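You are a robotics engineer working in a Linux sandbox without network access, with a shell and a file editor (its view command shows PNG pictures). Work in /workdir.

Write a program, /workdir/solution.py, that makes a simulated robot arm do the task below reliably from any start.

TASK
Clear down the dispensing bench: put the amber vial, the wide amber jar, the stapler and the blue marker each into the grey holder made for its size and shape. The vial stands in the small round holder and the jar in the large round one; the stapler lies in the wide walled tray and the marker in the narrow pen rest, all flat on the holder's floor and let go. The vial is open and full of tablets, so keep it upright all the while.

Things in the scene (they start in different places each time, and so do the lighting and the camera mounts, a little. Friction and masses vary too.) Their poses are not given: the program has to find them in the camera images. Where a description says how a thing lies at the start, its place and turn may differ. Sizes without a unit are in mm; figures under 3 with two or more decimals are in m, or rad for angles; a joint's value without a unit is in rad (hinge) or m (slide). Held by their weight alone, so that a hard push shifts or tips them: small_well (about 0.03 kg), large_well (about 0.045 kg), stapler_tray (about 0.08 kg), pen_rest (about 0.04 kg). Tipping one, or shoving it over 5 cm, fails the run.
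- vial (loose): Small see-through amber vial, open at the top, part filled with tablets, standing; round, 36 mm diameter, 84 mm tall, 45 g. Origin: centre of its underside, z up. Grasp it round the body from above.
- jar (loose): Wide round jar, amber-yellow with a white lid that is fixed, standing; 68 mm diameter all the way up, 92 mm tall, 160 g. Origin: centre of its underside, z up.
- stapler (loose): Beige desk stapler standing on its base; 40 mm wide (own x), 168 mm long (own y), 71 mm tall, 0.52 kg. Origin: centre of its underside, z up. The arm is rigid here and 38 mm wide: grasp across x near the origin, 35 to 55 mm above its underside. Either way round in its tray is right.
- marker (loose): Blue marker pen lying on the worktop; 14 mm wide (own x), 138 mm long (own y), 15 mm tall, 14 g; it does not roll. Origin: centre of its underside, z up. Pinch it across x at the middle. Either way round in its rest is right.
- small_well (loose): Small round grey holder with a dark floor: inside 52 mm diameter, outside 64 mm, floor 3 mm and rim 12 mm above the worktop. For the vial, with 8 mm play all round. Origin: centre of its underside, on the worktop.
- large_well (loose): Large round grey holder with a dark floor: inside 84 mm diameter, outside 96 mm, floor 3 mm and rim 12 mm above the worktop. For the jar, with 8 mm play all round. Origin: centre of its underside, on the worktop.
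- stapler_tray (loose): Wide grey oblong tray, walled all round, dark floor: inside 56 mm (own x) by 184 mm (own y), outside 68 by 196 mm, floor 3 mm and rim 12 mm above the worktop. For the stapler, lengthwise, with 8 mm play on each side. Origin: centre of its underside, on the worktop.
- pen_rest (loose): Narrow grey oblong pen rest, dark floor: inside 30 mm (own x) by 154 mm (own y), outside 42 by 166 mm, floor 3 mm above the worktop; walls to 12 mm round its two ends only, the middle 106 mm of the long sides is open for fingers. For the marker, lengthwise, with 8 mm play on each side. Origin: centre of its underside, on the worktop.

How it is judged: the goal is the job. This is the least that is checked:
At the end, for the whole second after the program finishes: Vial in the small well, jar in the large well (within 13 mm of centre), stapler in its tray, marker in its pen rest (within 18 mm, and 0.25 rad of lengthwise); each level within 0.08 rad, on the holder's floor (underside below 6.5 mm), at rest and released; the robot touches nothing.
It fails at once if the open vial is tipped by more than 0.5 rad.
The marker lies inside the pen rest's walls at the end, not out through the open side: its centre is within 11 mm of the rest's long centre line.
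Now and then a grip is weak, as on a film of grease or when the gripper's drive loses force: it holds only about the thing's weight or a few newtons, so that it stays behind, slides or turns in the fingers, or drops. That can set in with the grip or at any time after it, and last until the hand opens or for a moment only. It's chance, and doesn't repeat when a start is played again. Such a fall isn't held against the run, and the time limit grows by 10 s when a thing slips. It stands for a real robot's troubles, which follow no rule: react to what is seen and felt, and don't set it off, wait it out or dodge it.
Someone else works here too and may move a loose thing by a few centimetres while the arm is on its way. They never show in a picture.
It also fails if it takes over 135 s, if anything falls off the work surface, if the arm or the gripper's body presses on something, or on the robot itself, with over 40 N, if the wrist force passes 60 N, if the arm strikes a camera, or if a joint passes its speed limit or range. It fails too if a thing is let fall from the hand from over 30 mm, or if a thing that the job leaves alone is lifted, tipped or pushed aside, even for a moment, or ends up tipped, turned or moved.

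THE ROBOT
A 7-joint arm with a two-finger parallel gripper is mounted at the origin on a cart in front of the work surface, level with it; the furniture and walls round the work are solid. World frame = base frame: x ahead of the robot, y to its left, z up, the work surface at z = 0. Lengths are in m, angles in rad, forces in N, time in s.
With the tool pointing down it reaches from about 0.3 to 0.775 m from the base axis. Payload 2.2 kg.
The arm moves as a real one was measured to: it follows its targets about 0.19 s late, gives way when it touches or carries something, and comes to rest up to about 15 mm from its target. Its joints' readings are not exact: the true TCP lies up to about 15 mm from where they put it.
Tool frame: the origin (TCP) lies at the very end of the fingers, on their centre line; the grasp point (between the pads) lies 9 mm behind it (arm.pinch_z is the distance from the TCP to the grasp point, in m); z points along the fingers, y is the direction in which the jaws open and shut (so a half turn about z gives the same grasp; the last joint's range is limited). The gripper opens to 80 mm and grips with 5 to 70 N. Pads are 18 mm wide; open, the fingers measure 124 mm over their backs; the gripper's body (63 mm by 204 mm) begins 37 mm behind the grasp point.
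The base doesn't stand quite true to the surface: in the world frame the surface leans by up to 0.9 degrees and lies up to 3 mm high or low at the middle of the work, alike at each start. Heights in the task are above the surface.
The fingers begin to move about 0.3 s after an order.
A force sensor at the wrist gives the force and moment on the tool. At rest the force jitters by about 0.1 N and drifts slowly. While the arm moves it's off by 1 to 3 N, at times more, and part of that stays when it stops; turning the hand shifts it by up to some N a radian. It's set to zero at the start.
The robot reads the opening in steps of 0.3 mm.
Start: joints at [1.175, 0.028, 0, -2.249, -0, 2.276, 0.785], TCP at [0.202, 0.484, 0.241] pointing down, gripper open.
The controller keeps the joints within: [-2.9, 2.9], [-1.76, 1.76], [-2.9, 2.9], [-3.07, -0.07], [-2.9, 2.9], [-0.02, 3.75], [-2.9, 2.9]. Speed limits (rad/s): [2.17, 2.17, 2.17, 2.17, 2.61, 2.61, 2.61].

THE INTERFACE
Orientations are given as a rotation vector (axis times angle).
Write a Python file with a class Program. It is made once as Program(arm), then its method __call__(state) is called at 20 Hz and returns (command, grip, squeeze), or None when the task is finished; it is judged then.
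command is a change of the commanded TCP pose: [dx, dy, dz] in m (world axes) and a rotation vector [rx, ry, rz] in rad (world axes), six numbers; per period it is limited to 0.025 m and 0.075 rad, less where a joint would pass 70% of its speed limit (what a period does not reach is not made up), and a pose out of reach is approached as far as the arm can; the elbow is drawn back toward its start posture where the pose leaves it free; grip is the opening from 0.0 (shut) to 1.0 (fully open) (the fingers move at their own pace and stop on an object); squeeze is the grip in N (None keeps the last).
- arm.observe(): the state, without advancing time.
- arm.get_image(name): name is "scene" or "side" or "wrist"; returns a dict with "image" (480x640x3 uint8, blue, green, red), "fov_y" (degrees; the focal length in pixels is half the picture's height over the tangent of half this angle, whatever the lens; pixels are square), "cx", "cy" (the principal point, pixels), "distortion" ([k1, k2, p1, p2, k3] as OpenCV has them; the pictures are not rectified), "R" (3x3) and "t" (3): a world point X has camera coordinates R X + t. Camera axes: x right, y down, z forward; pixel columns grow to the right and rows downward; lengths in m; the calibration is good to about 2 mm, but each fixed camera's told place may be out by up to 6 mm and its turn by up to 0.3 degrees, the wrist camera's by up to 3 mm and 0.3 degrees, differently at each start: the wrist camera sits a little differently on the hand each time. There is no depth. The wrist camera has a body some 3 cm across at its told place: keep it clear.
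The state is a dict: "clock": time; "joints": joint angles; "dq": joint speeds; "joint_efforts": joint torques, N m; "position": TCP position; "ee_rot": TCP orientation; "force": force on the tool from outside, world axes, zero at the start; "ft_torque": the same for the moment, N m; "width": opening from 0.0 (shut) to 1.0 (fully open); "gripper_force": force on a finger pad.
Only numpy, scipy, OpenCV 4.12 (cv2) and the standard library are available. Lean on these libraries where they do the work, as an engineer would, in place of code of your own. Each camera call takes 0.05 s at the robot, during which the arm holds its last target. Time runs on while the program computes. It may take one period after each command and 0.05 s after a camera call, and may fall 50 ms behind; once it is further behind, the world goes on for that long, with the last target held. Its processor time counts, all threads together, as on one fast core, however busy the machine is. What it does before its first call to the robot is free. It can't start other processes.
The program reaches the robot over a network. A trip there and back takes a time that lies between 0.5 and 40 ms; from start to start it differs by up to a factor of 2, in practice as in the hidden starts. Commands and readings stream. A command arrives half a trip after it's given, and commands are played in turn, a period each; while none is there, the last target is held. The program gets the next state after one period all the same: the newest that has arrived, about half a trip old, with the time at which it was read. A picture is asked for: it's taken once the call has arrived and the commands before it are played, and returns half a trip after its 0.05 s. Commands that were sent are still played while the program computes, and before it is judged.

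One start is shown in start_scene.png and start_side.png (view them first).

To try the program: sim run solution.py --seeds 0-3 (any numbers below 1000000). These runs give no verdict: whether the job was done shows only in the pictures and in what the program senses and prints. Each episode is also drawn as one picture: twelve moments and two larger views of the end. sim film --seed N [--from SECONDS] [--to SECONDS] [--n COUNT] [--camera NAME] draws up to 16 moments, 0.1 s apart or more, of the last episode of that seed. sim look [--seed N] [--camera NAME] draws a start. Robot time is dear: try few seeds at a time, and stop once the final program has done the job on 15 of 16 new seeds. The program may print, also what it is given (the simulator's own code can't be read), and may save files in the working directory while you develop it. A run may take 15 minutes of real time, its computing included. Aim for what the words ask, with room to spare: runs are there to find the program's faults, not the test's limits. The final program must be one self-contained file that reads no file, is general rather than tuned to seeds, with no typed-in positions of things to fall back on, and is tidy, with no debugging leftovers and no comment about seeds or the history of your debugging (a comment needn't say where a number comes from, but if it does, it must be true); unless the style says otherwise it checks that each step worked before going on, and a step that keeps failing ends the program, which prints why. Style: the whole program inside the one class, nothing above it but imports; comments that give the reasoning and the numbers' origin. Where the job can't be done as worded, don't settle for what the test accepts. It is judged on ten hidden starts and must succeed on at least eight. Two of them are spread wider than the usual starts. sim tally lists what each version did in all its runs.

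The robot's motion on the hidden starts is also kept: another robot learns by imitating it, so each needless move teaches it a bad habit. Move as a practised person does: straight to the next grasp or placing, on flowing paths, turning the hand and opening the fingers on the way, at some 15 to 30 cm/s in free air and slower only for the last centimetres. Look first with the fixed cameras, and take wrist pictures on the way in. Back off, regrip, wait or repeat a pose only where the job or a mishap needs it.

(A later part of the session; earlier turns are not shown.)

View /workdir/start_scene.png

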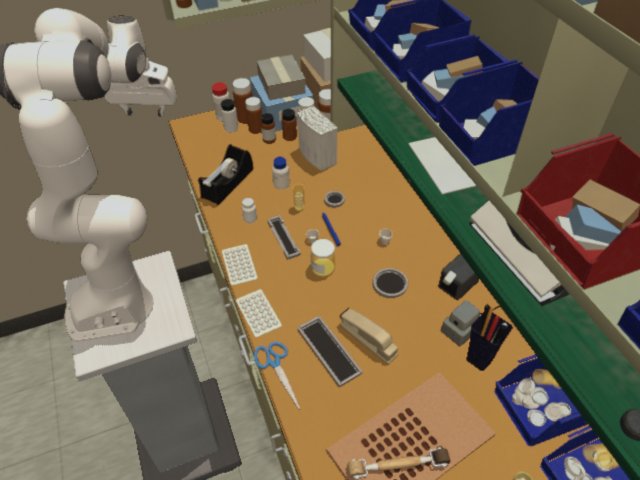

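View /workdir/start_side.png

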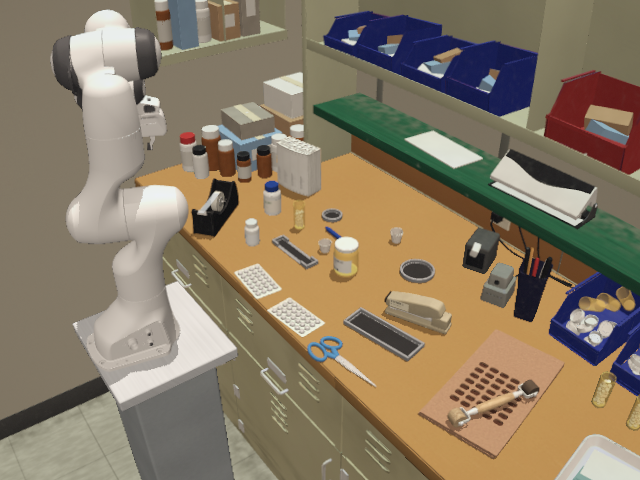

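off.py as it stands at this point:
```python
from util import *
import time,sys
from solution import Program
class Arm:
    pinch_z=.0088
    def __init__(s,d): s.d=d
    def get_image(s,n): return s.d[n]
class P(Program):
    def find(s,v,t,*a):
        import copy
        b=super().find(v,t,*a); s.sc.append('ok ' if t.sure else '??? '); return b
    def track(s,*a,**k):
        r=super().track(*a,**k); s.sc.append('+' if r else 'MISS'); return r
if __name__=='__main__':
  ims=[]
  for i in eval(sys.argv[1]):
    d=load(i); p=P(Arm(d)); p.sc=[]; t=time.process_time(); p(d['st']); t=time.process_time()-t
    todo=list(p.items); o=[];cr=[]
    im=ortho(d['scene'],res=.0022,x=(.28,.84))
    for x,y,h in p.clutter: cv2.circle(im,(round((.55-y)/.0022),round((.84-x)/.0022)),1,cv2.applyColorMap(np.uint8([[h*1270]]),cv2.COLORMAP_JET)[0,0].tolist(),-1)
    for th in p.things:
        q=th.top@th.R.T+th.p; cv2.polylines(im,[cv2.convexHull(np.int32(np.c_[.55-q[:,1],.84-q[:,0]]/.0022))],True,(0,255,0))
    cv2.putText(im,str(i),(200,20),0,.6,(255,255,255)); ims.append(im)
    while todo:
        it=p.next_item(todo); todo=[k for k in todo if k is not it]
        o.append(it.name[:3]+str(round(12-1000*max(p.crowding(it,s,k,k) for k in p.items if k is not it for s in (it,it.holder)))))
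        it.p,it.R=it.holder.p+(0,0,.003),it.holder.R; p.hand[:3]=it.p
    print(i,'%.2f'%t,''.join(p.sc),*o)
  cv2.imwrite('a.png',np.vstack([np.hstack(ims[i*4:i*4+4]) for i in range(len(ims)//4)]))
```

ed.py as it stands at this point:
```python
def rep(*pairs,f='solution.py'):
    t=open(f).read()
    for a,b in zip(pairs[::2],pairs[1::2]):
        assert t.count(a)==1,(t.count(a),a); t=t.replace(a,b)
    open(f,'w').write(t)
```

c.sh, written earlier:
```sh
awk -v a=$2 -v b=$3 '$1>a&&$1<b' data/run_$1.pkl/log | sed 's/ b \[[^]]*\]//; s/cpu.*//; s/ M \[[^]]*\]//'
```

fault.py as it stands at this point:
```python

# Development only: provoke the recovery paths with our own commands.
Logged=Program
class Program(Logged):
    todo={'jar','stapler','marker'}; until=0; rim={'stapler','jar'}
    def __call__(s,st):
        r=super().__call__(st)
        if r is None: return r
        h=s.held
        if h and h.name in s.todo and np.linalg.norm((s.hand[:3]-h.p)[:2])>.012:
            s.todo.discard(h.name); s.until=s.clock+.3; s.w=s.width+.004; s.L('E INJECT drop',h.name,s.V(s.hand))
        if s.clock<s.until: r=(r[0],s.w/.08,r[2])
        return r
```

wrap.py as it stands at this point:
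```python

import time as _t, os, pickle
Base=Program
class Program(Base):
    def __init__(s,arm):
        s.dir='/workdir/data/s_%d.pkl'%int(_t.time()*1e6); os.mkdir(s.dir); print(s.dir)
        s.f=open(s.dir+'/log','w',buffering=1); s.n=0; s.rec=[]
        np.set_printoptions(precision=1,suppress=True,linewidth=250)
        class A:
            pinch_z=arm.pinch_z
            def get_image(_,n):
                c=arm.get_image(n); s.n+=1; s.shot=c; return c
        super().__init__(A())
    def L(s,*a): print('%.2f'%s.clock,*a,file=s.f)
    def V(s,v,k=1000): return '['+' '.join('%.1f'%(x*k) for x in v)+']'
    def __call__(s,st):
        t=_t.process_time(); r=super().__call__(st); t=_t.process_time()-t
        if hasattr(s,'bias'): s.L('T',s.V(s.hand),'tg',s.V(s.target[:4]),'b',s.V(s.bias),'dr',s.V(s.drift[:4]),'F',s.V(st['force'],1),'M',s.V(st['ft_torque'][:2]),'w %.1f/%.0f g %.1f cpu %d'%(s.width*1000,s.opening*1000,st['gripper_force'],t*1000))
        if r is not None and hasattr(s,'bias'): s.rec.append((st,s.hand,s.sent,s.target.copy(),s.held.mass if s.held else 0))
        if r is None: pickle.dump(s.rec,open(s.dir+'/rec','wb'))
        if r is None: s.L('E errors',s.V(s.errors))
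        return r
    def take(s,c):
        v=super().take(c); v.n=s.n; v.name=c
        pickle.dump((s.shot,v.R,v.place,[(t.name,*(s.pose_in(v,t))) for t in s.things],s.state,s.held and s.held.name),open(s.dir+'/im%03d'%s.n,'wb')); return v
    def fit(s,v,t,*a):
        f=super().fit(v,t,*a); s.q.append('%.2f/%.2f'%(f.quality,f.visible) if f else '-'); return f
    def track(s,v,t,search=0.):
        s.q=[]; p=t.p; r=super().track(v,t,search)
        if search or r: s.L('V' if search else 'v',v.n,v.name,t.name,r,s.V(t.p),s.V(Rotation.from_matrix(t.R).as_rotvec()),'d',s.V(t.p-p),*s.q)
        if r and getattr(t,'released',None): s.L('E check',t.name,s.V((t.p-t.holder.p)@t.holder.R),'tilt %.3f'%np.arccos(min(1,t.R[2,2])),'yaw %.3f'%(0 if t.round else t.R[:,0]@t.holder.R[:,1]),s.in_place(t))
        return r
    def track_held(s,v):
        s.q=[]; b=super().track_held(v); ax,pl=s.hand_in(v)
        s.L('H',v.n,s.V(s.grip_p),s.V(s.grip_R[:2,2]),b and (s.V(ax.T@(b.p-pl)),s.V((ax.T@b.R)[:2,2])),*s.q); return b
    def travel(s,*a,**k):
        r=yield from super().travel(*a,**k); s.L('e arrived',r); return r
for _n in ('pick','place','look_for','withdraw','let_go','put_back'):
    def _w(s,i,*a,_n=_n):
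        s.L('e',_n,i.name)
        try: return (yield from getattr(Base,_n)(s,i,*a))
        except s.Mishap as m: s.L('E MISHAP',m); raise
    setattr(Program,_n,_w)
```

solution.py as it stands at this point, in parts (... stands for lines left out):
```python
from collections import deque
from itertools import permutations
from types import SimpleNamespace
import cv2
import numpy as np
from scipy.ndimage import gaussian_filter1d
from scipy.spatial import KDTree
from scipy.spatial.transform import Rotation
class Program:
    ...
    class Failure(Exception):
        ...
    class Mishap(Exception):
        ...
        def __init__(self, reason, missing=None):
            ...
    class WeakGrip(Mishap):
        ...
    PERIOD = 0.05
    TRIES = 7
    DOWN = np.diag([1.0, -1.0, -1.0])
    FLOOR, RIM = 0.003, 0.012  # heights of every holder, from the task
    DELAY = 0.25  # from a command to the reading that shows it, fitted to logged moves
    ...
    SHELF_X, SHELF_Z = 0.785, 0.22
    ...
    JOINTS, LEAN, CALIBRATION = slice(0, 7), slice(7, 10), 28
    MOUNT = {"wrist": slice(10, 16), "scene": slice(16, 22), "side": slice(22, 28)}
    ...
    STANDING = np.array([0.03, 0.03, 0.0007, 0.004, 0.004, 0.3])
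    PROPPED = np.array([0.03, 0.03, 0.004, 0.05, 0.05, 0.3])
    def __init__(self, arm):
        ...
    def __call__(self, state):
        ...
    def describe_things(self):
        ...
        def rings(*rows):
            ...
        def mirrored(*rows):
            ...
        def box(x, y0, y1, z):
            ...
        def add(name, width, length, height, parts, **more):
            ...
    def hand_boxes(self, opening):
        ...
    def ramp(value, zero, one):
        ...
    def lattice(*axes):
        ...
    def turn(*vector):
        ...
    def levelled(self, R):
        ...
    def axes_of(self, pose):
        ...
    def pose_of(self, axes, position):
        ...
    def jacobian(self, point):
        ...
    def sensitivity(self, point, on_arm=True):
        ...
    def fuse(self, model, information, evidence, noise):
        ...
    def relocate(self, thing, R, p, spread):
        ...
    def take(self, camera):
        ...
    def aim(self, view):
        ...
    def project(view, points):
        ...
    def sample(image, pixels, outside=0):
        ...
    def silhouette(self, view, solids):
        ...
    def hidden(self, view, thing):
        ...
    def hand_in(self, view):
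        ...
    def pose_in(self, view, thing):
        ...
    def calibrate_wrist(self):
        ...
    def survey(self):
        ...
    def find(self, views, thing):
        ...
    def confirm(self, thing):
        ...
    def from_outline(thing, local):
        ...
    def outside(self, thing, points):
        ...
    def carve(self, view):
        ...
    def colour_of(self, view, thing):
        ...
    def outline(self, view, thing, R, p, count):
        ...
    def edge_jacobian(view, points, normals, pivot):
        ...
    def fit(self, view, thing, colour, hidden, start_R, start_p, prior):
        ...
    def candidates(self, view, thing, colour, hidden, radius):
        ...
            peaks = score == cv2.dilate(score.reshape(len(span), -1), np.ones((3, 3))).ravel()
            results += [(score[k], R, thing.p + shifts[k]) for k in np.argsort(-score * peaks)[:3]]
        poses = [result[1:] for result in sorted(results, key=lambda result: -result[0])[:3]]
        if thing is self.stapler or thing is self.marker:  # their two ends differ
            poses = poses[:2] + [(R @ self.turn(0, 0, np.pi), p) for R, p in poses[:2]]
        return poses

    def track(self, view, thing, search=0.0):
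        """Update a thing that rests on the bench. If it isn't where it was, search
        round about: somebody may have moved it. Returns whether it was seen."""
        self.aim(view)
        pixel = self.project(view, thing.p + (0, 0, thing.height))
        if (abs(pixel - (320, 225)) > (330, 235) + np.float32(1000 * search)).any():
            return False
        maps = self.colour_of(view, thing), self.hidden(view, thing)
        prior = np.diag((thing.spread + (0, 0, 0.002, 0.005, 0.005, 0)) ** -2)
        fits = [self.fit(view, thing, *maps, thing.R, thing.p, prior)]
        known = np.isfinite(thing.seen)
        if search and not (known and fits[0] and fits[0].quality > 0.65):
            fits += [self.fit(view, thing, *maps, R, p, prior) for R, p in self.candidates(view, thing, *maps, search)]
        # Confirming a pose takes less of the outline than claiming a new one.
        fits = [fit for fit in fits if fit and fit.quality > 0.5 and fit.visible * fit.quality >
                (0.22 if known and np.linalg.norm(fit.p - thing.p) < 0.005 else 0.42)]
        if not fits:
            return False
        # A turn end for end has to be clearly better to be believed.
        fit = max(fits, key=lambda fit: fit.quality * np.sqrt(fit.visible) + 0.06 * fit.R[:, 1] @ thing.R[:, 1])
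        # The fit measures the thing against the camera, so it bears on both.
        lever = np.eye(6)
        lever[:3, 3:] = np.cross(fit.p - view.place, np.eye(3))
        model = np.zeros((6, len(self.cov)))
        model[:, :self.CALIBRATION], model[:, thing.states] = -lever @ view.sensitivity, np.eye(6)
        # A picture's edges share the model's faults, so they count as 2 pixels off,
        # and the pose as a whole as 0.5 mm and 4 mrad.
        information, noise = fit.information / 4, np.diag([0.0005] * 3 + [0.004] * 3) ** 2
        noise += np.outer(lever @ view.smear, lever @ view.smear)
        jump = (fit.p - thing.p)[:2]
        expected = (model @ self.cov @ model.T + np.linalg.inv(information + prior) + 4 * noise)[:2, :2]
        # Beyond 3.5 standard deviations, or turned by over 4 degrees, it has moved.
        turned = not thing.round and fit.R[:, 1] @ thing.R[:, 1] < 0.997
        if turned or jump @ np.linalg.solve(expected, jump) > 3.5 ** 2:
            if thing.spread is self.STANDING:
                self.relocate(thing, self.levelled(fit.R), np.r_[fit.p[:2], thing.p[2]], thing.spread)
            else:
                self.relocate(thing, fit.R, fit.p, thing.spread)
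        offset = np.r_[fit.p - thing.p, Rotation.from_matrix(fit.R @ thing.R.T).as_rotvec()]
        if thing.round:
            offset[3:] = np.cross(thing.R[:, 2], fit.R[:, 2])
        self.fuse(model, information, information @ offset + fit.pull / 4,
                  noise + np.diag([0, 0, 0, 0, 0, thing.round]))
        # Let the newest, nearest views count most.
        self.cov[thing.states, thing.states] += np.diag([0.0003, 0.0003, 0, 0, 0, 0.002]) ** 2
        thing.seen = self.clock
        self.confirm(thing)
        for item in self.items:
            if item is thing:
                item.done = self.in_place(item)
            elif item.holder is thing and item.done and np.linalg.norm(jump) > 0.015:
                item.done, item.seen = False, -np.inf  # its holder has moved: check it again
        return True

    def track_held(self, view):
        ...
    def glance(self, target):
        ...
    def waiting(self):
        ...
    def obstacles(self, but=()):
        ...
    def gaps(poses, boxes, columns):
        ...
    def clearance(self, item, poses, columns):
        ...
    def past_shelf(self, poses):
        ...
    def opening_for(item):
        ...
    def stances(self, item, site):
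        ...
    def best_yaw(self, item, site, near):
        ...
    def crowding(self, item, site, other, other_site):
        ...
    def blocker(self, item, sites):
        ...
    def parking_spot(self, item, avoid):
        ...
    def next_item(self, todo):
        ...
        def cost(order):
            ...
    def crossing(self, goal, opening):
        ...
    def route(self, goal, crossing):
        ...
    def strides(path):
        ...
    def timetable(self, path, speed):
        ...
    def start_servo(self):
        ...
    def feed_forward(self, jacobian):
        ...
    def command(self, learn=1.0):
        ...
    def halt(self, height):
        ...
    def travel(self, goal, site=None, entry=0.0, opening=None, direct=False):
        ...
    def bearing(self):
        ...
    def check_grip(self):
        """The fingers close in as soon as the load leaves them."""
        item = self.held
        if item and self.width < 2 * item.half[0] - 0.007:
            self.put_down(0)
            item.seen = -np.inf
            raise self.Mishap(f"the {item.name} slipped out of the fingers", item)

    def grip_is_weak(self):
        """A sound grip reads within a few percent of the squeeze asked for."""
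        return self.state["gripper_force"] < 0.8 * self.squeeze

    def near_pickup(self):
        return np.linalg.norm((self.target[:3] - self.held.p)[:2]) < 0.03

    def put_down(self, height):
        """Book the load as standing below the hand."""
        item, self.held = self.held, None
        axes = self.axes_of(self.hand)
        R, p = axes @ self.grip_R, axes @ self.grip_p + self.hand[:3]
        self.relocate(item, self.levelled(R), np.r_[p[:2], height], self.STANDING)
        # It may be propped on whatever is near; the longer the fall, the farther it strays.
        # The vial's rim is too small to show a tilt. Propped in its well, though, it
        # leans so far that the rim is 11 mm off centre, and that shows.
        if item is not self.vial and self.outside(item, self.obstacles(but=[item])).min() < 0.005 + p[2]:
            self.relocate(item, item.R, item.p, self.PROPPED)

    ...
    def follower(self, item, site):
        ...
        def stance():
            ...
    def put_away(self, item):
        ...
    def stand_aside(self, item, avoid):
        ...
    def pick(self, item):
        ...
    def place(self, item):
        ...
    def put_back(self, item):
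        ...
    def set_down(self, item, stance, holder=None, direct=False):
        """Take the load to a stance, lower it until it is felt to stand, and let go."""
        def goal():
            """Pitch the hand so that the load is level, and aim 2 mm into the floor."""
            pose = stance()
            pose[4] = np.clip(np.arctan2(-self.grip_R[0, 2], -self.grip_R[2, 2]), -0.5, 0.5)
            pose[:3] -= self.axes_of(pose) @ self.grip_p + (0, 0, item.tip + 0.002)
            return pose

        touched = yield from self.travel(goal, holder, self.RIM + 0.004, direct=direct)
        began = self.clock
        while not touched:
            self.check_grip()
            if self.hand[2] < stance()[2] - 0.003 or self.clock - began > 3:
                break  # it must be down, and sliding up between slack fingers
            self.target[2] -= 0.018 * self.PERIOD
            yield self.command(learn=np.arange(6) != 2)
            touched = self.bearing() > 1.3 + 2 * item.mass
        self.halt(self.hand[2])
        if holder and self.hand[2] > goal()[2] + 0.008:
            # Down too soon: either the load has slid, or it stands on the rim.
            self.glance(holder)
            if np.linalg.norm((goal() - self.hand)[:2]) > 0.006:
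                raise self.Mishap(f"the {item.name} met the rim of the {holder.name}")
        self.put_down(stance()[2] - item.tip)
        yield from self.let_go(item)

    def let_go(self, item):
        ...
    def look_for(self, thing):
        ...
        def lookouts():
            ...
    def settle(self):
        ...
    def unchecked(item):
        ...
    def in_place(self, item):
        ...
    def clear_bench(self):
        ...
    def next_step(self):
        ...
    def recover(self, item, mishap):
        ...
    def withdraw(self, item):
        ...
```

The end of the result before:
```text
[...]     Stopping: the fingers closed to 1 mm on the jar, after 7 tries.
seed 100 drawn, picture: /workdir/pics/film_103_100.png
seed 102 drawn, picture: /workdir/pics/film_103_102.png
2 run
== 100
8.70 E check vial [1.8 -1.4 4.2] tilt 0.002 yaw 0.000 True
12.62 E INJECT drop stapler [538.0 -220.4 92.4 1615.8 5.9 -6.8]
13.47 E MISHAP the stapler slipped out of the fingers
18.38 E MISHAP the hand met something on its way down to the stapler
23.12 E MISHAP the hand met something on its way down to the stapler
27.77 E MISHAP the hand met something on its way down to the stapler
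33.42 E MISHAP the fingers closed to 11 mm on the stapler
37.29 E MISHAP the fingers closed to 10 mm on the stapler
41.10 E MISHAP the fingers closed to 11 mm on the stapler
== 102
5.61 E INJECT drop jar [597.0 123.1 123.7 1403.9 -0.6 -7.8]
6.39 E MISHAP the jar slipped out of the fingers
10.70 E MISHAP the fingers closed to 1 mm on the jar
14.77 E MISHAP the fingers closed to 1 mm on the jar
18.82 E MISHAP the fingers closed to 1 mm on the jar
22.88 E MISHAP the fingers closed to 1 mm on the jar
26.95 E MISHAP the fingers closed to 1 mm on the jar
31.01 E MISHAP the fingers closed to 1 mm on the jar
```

```bash
cd /workdir && bash c.sh 102 5.5 15 | grep -v ' T ' | head -40; echo; bash c.sh 100 12.5 34 | grep -v -e ' T ' -e ' v ' | head -50
```

View /workdir/pics/film_103_102.png

View /workdir/pics/film_103_100.png

```text
5.61 E INJECT drop jar [597.0 123.1 123.7 1403.9 -0.6 -7.8]
6.06 H 8 [-2.0 -0.0 63.2] [11.4 0.0] None -0.00/0.33 0.00/0.51 0.03/0.76
6.06 v 8 wrist stapler tray True [709.8 92.6 0.1] [0.8 -0.5 -156.3] d [0.6 1.1 -0.0] 0.96/0.67
6.06 V 8 wrist large well False [436.2 -78.1 0.1] [0.6 -0.3 -0.5] d [0.0 0.0 0.0] - 0.00/0.22 0.00/0.22 0.00/0.32
6.06 V 8 wrist marker True [487.0 113.4 -0.1] [0.2 0.2 -203.4] d [0.2 0.2 0.0] 0.87/1.00
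6.39 E MISHAP the jar slipped out of the fingers
6.39 e let_go jar
7.14 e look_for jar
7.89 e arrived False
8.14 V 9 wrist jar True [465.1 -25.3 -6.2] [35.1 -19.0 -1.1] d [-35.1 -26.3 -6.2] -0.00/1.00 0.98/0.81 0.04/0.64 0.00/0.89
8.14 e pick jar
8.53 v 10 wrist small well True [537.5 -122.5 0.2] [0.6 -0.2 -1.3] d [-1.2 -0.9 0.2] 0.98/0.61
8.53 V 10 wrist jar True [464.0 -25.7 -7.0] [34.7 -18.1 -0.8] d [-0.9 -0.9 -0.5] 0.98/0.83
9.45 e arrived False
10.70 E MISHAP the fingers closed to 1 mm on the jar
10.70 e let_go jar
11.10 e look_for jar
12.10 e arrived False
12.35 V 11 wrist jar True [451.6 -32.5 -7.2] [52.1 -8.0 23.7] d [-12.4 -6.8 -0.2] 0.99/1.00
12.35 e pick jar
12.73 v 12 wrist small well True [537.4 -122.5 0.3] [0.7 -0.1 -1.7] d [-0.1 0.0 0.0] 0.98/0.58
12.73 V 12 wrist jar True [450.9 -33.0 -7.8] [51.2 -8.1 23.8] d [-0.7 -0.5 -0.6] 0.99/1.00
13.52 e arrived False
14.77 E MISHAP the fingers closed to 1 mm on the jar
14.77 e let_go jar

12.62 E INJECT drop stapler [538.0 -220.4 92.4 1615.8 5.9 -6.8]
12.87 H 16 [-0.6 -0.0 40.6] [49.9 1.8] None 0.83/0.49
12.87 V 16 wrist stapler tray False [439.4 -30.0 -0.2] [-0.9 -0.8 -36.3] d [0.0 0.0 0.0]
13.25 H 17 [-0.6 -0.0 40.6] [49.9 1.8] None 0.00/0.48 0.05/0.53 0.00/0.53 0.00/0.46 0.00/0.50 0.00/0.44 0.00/0.56
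13.25 V 17 wrist stapler tray True [439.6 -29.8 -0.3] [-1.1 -0.8 -39.1] d [-0.2 0.5 0.0] 0.73/0.32
13.47 E MISHAP the stapler slipped out of the fingers
13.47 e let_go stapler
14.18 e look_for stapler
14.97 e arrived False
15.22 V 18 wrist stapler False [464.3 -81.0 0.0] [0.0 0.0 -1.0] d [0.0 0.0 0.0] 0.00/0.88 0.00/0.73 0.03/0.72 0.46/0.70 0.06/0.67
16.41 e arrived False
16.66 V 19 wrist stapler True [454.4 -156.0 -5.7] [22.9 14.1 20.1] d [-9.9 -75.0 -5.7] 0.03/1.00 0.64/0.91 0.24/1.00 0.58/0.93 0.24/1.00
16.66 e pick stapler
17.02 V 20 wrist stapler True [455.1 -156.2 -6.1] [19.9 12.2 21.8] d [-0.0 -0.4 -0.6] 0.62/0.90 0.62/0.90 0.23/1.00 0.58/0.93 0.23/1.00
17.41 V 21 wrist stapler True [457.3 -162.4 -10.1] [54.1 27.5 -3135.5] d [2.1 -6.2 -4.1] 0.51/0.88 0.51/0.88 0.21/1.00 0.63/0.93 0.23/1.00
17.79 V 22 wrist stapler False [457.4 -162.4 -10.1] [55.1 27.2 -3135.6] d [0.0 0.0 0.0] 0.47/0.93 0.47/0.93 0.35/0.95 0.46/0.93 0.26/0.94
18.38 e arrived True
18.38 E MISHAP the hand met something on its way down to the stapler
18.38 e let_go stapler
18.77 e look_for stapler
19.68 e arrived False
19.93 V 23 wrist stapler False [457.4 -162.4 -10.1] [55.1 27.2 -3135.6] d [0.0 0.0 0.0] 0.48/0.96 0.23/1.00 0.17/1.00 0.42/1.00 0.16/1.00
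21.11 e arrived False
21.36 V 24 wrist stapler True [458.7 -158.3 -5.5] [50.3 -1.1 -3137.0] d [1.3 4.1 4.6] 0.64/0.96 0.64/0.96 0.43/1.00 0.63/0.95 0.38/1.00
21.36 e pick stapler
21.73 V 25 wrist stapler True [459.2 -157.7 -4.6] [51.2 -2.0 -3136.0] d [0.3 0.6 0.8] 0.64/0.96 0.64/0.96 0.48/1.00 0.62/0.95 0.46/1.00
22.11 V 26 wrist stapler True [459.4 -157.4 -4.7] [48.2 -2.3 -3137.1] d [0.2 0.3 -0.1] 0.53/0.95 0.53/0.95 0.26/1.00 0.53/0.96 0.21/1.00
22.49 V 27 wrist stapler False [459.4 -157.3 -4.7] [48.7 -2.6 -3137.0] d [0.0 0.0 0.0] 0.49/0.96 0.49/0.96 0.16/0.79 0.30/0.96 0.07/0.79
23.12 e arrived True
23.12 E MISHAP the hand met something on its way down to the stapler
23.12 e let_go stapler
23.52 e look_for stapler
24.43 e arrived False
24.68 V 28 wrist stapler False [459.4 -157.3 -4.7] [48.7 -2.6 -3137.0] d [0.0 0.0 0.0] 0.49/0.96 0.49/0.96 0.05/0.81 0.47/0.94 0.02/0.69
25.85 e arrived False
26.10 V 29 wrist stapler True [459.9 -157.5 -4.5] [51.0 -6.6 -3136.5] d [0.5 -0.1 0.1] 0.62/0.96 0.62/0.96 0.31/1.00 0.62/0.95 0.41/1.00
26.10 e pick stapler
26.51 V 30 wrist stapler True [460.1 -157.4 -4.4] [51.4 -6.5 -3134.7] d [0.1 0.0 0.1] 0.64/0.96 0.64/0.96 0.39/1.00 0.62/0.95 0.44/1.00
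26.89 V 31 wrist stapler True [460.3 -157.1 -4.2] [51.6 -1.2 -3134.5] d [0.1 0.2 0.1] 0.53/0.96 0.53/0.96 0.26/1.00 0.48/0.96 0.24/1.00
27.77 e arrived True
27.77 E MISHAP the hand met something on its way down to the stapler
27.77 e let_go stapler
28.18 e look_for stapler
29.07 e arrived False
29.32 V 32 wrist stapler False [460.3 -157.1 -4.2] [51.6 -1.2 -3134.5] d [0.0 0.0 0.0] 0.48/0.96 0.48/0.96 0.05/0.82 0.49/0.93 0.03/0.71
30.51 e arrived False
30.76 V 33 wrist stapler True [460.6 -156.9 -3.6] [50.4 13.6 -3131.7] d [0.3 0.2 0.7] 0.53/0.96 0.53/0.96 0.10/0.95 0.61/0.97 0.14/0.91
30.76 e pick stapler
31.16 V 34 wrist stapler True [460.8 -156.5 -2.9] [51.0 28.8 -3129.8] d [0.1 0.3 0.7] 0.64/0.96 0.64/0.96 0.03/0.95 0.60/0.97 0.13/0.92
31.54 V 35 wrist stapler True [461.2 -156.4 -2.8] [55.2 31.5 -3128.4] d [0.4 0.1 0.0] 0.62/0.97 0.62/0.97 0.28/1.00 0.46/0.96 0.29/1.00
```

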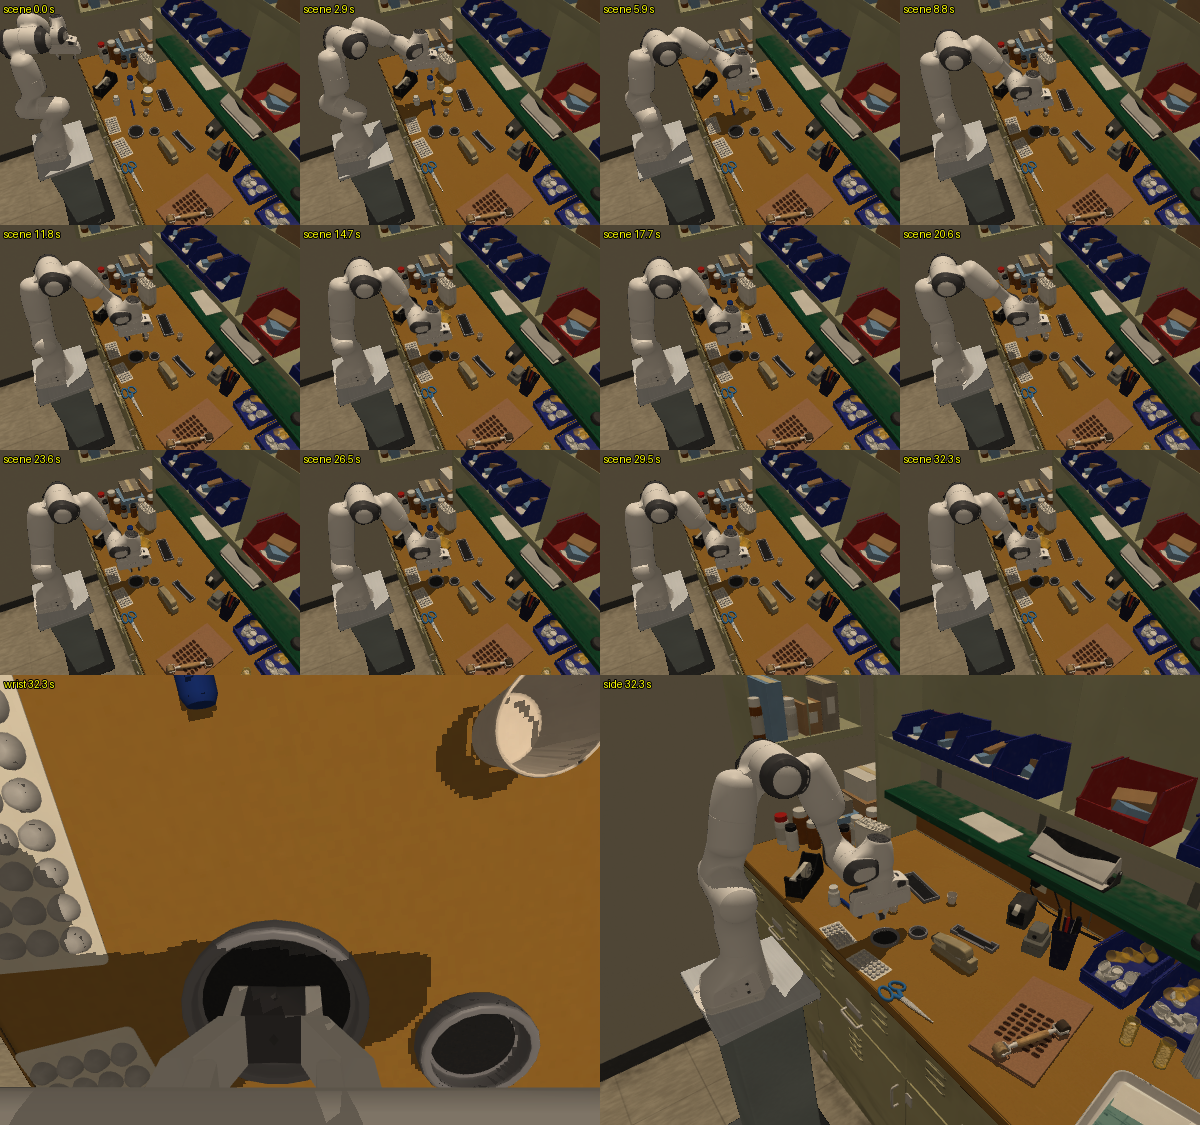

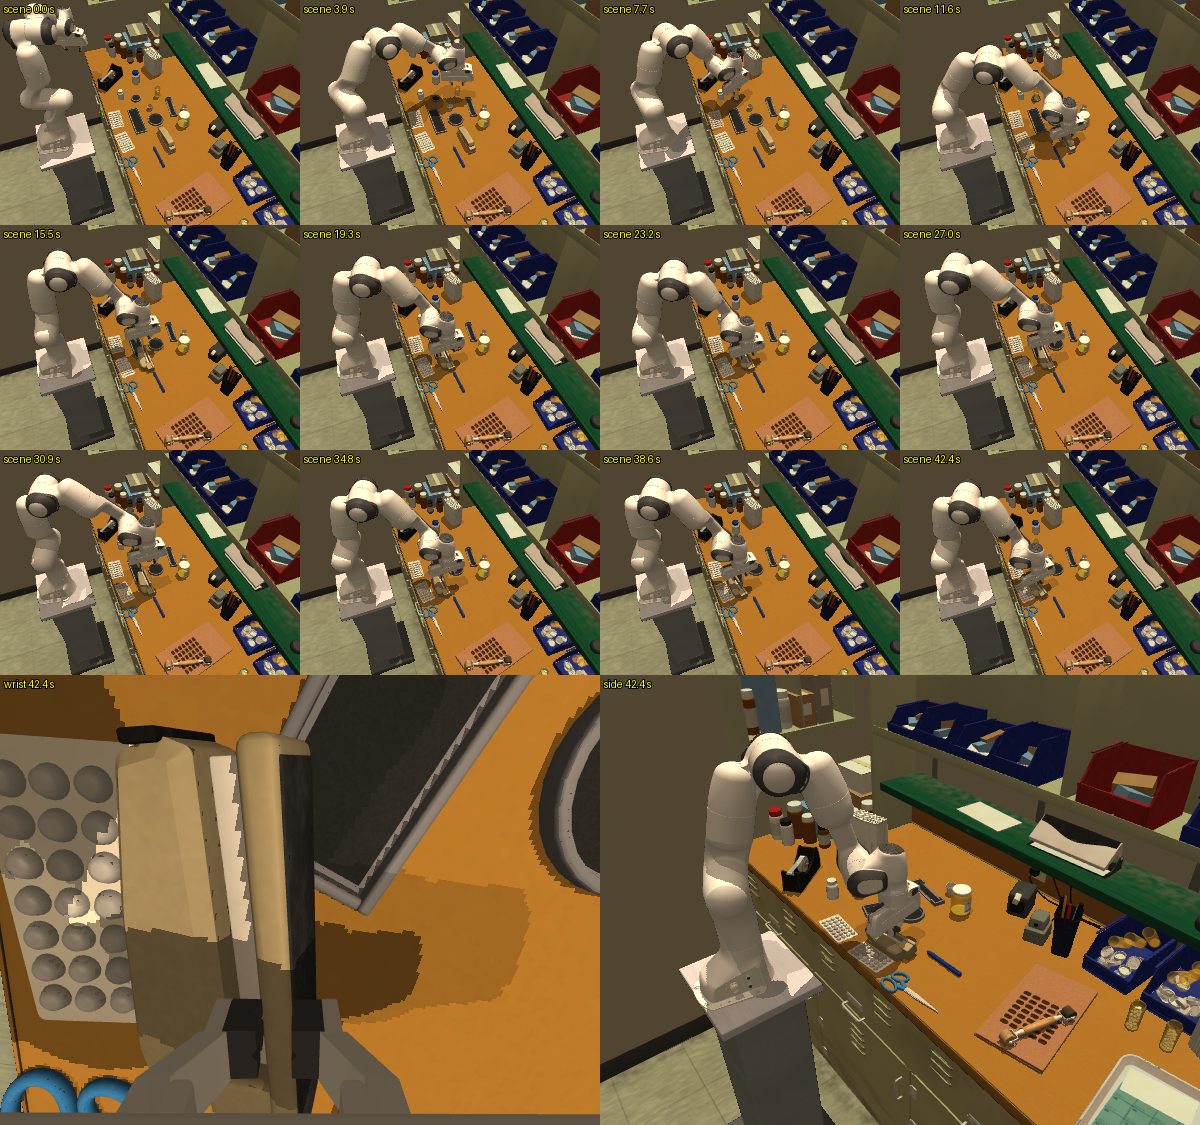

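```bash
cd /workdir && cat > st.py <<'E'
import glob,re,pickle
from off import *
Q={}
for f in sorted(glob.glob('data/run_*.pkl/log')):
    s=f.split('_')[1].split('.')[0]; held=None; dips=[]
    p=Program(Arm(None)); p.clock=0; L=[]
    for l in open(f):
        w=l.split()
        if w[1]=='e' and w[2]=='place': held=w[3]; t0=float(w[0])
        elif w[1]=='e' and w[2] in('let_go',): held=None
        elif w[1]=='T' and held:
            g=float(w[w.index('g')+1])
            if g<.7*dict(vial=20,jar=40,stapler=65,marker=20)[held]: dips.append((held,round(float(w[0])-t0,2))); held=None
        elif w[1]=='V' and w[3]=='wrist' and w[5]=='True':
            q=max(float(k.split('/')[0]) for k in w if '/' in k)
            if s not in('100','102'): Q.setdefault(w[4],[]).append(q)
            if w[4]=='jar':
                try:
                    c,R,C,th,st,_=pickle.load(open(f[:-3]+'im%03d'%int(w[2]),'rb'))
                except Exception: continue
                p.state=st; p.white=.7; p.arm.d={'wrist':c}; v=p.take('wrist'); v.R,v.place=R,C
                pos=np.array(re.search(r'\[(.*?)\]',l).group(1).split(),float)/1000
                x=p.sample(v.green,p.project(v,p.jar.top[18:]+pos)[None],np.nan); L.append(round(float(np.nanmedian(x))/v.level,2))
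    print(s,dips,min(L),max(L))
for k,v in Q.items(): print(k,np.percentile(v,[0,5,15,50]))
E
OPENBLAS_NUM_THREADS=1 python3 st.py
```

```text
0 [] 1.08 1.11
1 [] 1.27 2.16
10 [('marker', 0.2)] 1.33 1.99
Traceback (most recent call last):
  File "/workdir/st.py", line 24, in <module>
    print(s,dips,min(L),max(L))
                 ~~~^^^
ValueError: min() iterable argument is empty
```

```bash
cd /workdir && sed -i 's/min(L),max(L)/L and (min(L),max(L))/' st.py && OPENBLAS_NUM_THREADS=1 python3 st.py
```

```text
0 [] (1.08, 1.11)
1 [] (1.27, 2.16)
10 [('marker', 0.2)] (1.33, 1.99)
100 [('stapler', 1.12)] []
101 [] (1.19, 1.88)
102 [('jar', 1.08)] (0.16, 1.05)
103 [('marker', 0.2)] (1.14, 1.72)
17 [] (1.27, 1.29)
20 [('stapler', 0.15), ('stapler', 0.2)] (2.27, 2.43)
23 [('vial', 0.15)] (1.55, 2.13)
35 [] (1.11, 1.11)
45 [('marker', 1.49)] (2.04, 2.34)
56 [] (1.98, 2.04)
60 [('marker', 0.15), ('marker', 0.15)] (2.14, 2.37)
65 [] (2.06, 2.42)
71 [] (1.21, 1.88)
9 [] (1.24, 2.09)
jar [0.65   0.6895 0.8185 0.99  ]
marker [0.56  0.654 0.7   0.86 ]
stapler [0.52   0.6945 0.82   0.925 ]
vial [0.65  0.706 0.82  0.91 ]
```

```bash
cd /workdir && bash c.sh 45 38.2 39.6 | grep -E ' (T|H|e) ' | sed 's/tg.*F/F/'; for s in 20 23; do t=$(grep -m1 -n MISHAP data/run_$s.pkl/log | cut -d: -f2 | cut -d' ' -f1); echo == $s $t; bash c.sh $s $(echo "$t" | awk '{print $1-1}') $t | sed 's/tg.*F/F/' | awk 'NR%2'; done
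```

```text
38.22 T [552.1 -149.3 78.3 1505.2 3.1 -3.6] F [-0.2 0.8 0.5] w 14.1/0 g 20.0 
38.27 T [548.6 -155.7 77.9 1502.2 3.2 -3.3] F [-0.1 1.2 0.4] w 14.1/0 g 20.0 
38.32 H 47 [1.3 0.0 5.5] [-12.0 -0.0] ('[0.0 -0.3 7.1]', '[-12.3 -0.2]') 0.92/0.48
38.32 T [544.7 -163.2 77.2 1498.7 3.6 -3.0] F [0.1 1.1 0.2] w 14.3/0 g 6.3 
38.47 T [530.0 -192.6 71.7 1484.3 6.0 -2.3] F [-0.4 -0.2 0.4] w 14.1/0 g 20.0 
38.52 T [524.9 -202.0 68.7 1479.4 6.6 -1.3] F [-0.4 -1.1 -0.2] w 14.1/0 g 20.0 
38.57 T [520.9 -209.4 65.7 1475.4 6.7 -0.0] F [0.1 -0.2 0.1] w 14.1/0 g 20.0 
38.62 T [517.7 -215.7 62.7 1472.2 6.7 -0.0] F [0.0 0.6 0.7] w 14.1/0 g 20.0 
38.67 T [514.7 -221.9 59.5 1469.2 7.0 -0.3] F [0.8 0.8 0.5] w 14.1/0 g 20.0 
38.72 H 48 [1.3 0.0 5.5] [-12.0 -0.0] ('[0.1 -0.1 7.7]', '[0.7 -0.0]') 0.92/0.48
38.72 T [511.4 -228.4 56.1 1466.0 7.5 -0.5] F [-0.0 0.3 0.4] w 14.1/0 g 20.0 
38.86 T [501.0 -247.3 45.3 1455.2 9.5 0.6] F [-0.1 -1.0 0.5] w 14.1/0 g 20.0 
38.91 T [497.6 -252.4 41.5 1452.1 9.8 1.7] F [-0.3 -0.5 0.0] w 14.1/0 g 20.0 
38.96 T [495.0 -256.0 38.1 1449.7 9.7 3.0] F [-1.1 0.3 -0.1] w 14.1/0 g 20.0 
39.01 T [493.7 -258.4 35.2 1447.9 9.6 3.7] F [-0.7 0.3 0.3] w 14.1/0 g 20.0 
39.06 T [493.5 -260.1 32.2 1446.5 9.8 3.8] F [-0.4 -0.0 0.1] w 14.1/0 g 20.0 
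39.11 T [493.8 -261.3 29.1 1445.3 10.2 3.6] F [-0.3 0.2 -0.0] w 14.1/0 g 20.0 
39.16 T [494.3 -262.1 25.9 1444.6 10.7 3.2] F [0.1 -0.4 -0.1] w 14.1/0 g 20.0 
39.21 T [494.7 -262.7 22.7 1444.3 11.1 2.9] F [-0.0 0.1 0.4] w 14.1/0 g 20.0 
39.26 T [495.0 -263.0 19.6 1444.1 11.5 2.7] F [-0.6 -0.1 0.2] w 14.1/0 g 20.0 
39.31 T [495.1 -263.3 16.7 1443.9 11.8 2.7] F [0.2 0.2 0.2] w 14.1/0 g 20.0 
39.36 T [495.1 -263.6 14.1 1443.7 12.0 2.7] F [-0.1 -0.2 -0.1] w 14.1/0 g 20.0 
39.41 e arrived False
39.41 T [495.0 -263.8 11.8 1443.4 12.2 2.8] F [-0.2 -0.1 -0.3] w 14.1/0 g 20.0 
39.46 e let_go marker
39.46 T [495.4 -264.3 11.0 1443.0 13.0 0.8] F [0.1 -0.0 1.6] w 14.1/36 g 20.0 
39.51 T [495.6 -264.7 11.0 1442.6 13.2 0.2] F [-0.3 1.1 3.5] w 14.1/36 g 20.0 
39.56 T [495.6 -264.9 10.9 1442.3 13.3 0.1] F [-0.5 1.2 3.6] w 14.1/36 g 20.0 
== 20 13.05
12.10 T [617.5 -270.8 42.8 1732.8 -5.8 -1.3] F [-0.7 -0.3 0.1] w 62.1/0 g 0.0 
12.20 T [617.9 -271.3 42.9 1734.7 -4.2 -1.3] F [-0.7 -0.3 0.1] w 62.1/0 g 0.0 
12.30 T [618.2 -271.6 43.2 1736.5 -2.8 -1.3] F [-0.8 -0.6 0.2] w 59.3/0 g 0.0 
12.40 T [618.3 -271.6 43.3 1737.9 -2.3 -1.3] F [-0.8 -0.4 0.3] w 50.5/0 g 0.0 
12.50 T [618.3 -271.6 43.2 1738.9 -2.2 -1.1] F [-0.8 -0.3 -0.0] w 40.7/0 g 0.0 
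12.60 e place stapler
12.65 T [618.4 -271.6 43.2 1740.0 -2.3 -1.1] F [-1.3 -0.1 0.9] w 37.5/0 g 65.0 
12.75 T [618.5 -271.7 43.3 1740.6 -2.2 -1.4] F [-1.2 -0.3 -1.6] w 37.5/0 g 43.6 
12.85 T [618.8 -272.0 44.1 1741.8 -0.8 -1.8] F [-1.7 -0.1 -3.7] w 37.5/0 g 29.9 
12.95 T [619.3 -272.4 49.8 1744.9 0.8 -0.9] F [-1.5 -0.1 -3.4] w 37.5/0 g 29.7 
== 23 12.97
12.03 T [472.6 290.3 64.9 2792.4 0.0 -2.9] F [-1.5 1.0 -0.4] w 58.1/58 g 0.0 
12.12 e arrived False
12.18 T [472.9 289.9 58.0 2792.6 0.0 0.4] F [-1.8 1.0 -0.6] w 58.1/0 g 0.0 
12.28 T [473.4 289.4 55.4 2792.1 0.4 2.8] F [-1.4 0.8 -0.2] w 58.1/0 g 0.0 
12.38 T [474.0 288.9 55.1 2792.3 1.8 4.2] F [-1.7 0.9 0.2] w 58.1/0 g 0.0 
12.47 T [474.6 288.7 55.3 2794.5 3.7 4.8] F [-1.3 0.9 0.4] w 57.8/0 g 0.0 
12.57 T [475.0 288.4 55.3 2797.5 5.2 5.6] F [-1.1 1.0 -0.1] w 51.0/0 g 0.0 
12.68 T [475.2 288.1 55.2 2800.6 6.3 6.7] F [-1.3 0.8 0.0] w 41.5/0 g 0.0 
12.78 T [475.3 287.9 55.1 2803.4 7.1 7.7] F [-1.3 1.0 0.7] w 34.4/0 g 19.9 
12.82 T [475.3 287.9 55.1 2804.3 7.2 7.8] F [-1.4 0.9 0.5] w 34.4/0 g 19.9 
12.93 T [475.4 287.9 55.1 2805.1 6.9 7.6] F [-1.5 1.0 0.8] w 34.4/0 g 19.9
```

```bash
cd /workdir && python3 - <<'E'
from ed import rep
rep(
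'''        """The fingers close in as soon as the load leaves them."""
        item = self.held
        if item and self.width < 2 * item.half[0] - 0.007:
            self.put_down(0)
            item.seen = -np.inf
            raise self.Mishap(f"the {item.name} slipped out of the fingers", item)
''','''        """The fingers close in once the load has left them. It fell where they last felt it."""
        item = self.held
        if item and self.width < 2 * item.half[0] - 0.007:
            self.put_down(self.felt_at, 0)
            item.seen = -np.inf
            raise self.Mishap(f"the {item.name} slipped out of the fingers", item)
        if not item or self.state["gripper_force"] > 0.1:
            self.felt_at = self.hand
''',
'''    def put_down(self, height):
        """Book the load as standing below the hand."""
        item, self.held = self.held, None
        axes = self.axes_of(self.hand)
        R, p = axes @ self.grip_R, axes @ self.grip_p + self.hand[:3]
''','''    def put_down(self, hand, height):
        """Book the load as standing at this height, below a pose of the hand."""
        item, self.held = self.held, None
        axes = self.axes_of(hand)
        R, p = axes @ self.grip_R, axes @ self.grip_p + hand[:3]
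''',
'self.put_down(stance()[2] - item.tip)','self.put_down(self.hand, stance()[2] - item.tip)',
'''        known = np.isfinite(thing.seen)
        if search and not (known and fits[0] and fits[0].quality > 0.65):
''','''        if search and not (np.isfinite(thing.seen) and fits[0] and fits[0].quality > 0.65):
''',
'''        # Confirming a pose takes less of the outline than claiming a new one.
        fits = [fit for fit in fits if fit and fit.quality > 0.5 and fit.visible * fit.quality >
                (0.22 if known and np.linalg.norm(fit.p - thing.p) < 0.005 else 0.42)]
''','''        fits = [fit for fit in fits if fit and self.credible(view, thing, fit)]
''',
'''    def track(self, view, thing, search=0.0):
''','''    def credible(self, view, thing, fit):
        known = np.isfinite(thing.seen)
        if thing is self.jar:
            # The large well, farther off, can have the lid's outline, but not its whiteness.
            lid = self.sample(view.green, self.project(view, thing.top * (0.5, 0.5, 1) + fit.p)[None], 255)
            if np.median(lid) < 0.6 * view.level:
                return False
        # A stapler that fell on its side still fits to some 0.6, an upright one to 0.9.
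        if thing is self.stapler and thing.tries and not known and fit.quality < 0.7:
            return False
        # Confirming a pose takes less of the outline than claiming a new one.
        confirms = known and np.linalg.norm(fit.p - thing.p) < 0.005
        return fit.quality > 0.5 and fit.visible * fit.quality > (0.22 if confirms else 0.42)

    def track(self, view, thing, search=0.0):
''')
rep("np.linalg.norm((s.hand[:3]-h.p)[:2])>.012","s.target[2]-h.tip>(.03 if h.name!='stapler' else .012)",f='fault.py')
rep("b=super().track_held(v); ax,pl=s.hand_in(v)","b=super().track_held(v)",f='wrap.py')
E
bash gof.sh 100,102
```

```text
seed 100: ran (35.5 s, 2.29 s of it while the program computed)
   {'wrist_N': 8.18, 'joint_speed': 0.48}
    Trying again: the stapler slipped out of the fingers.
    Stopping: the stapler is nowhere to be seen upright on the bench.
seed 102: ran (26.73 s, 0.83 s of it while the program computed)
   {'wrist_N': 2.78, 'joint_speed': 0.48}; upsets: ['vial was moved 26 mm at 2.8 s']
    Trying again: the jar slipped out of the fingers.
    Stopping: the jar is nowhere to be seen upright on the bench.
seed 100 drawn, picture: /workdir/pics/film_105_100.png
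seed 102 drawn, picture: /workdir/pics/film_105_102.png
2 run
== 100
8.56 E check vial [1.2 -1.3 4.2] tilt 0.002 yaw 0.000 True
11.89 E INJECT drop stapler [547.5 -233.0 41.5 1619.3 -9.7 -3.3]
12.24 E MISHAP the grip on the stapler is weak
12.68 E MISHAP the stapler slipped out of the fingers
== 102
5.10 E INJECT drop jar [609.7 141.4 64.6 1409.3 -5.9 1.2]
5.88 E MISHAP the jar slipped out of the fingers
```

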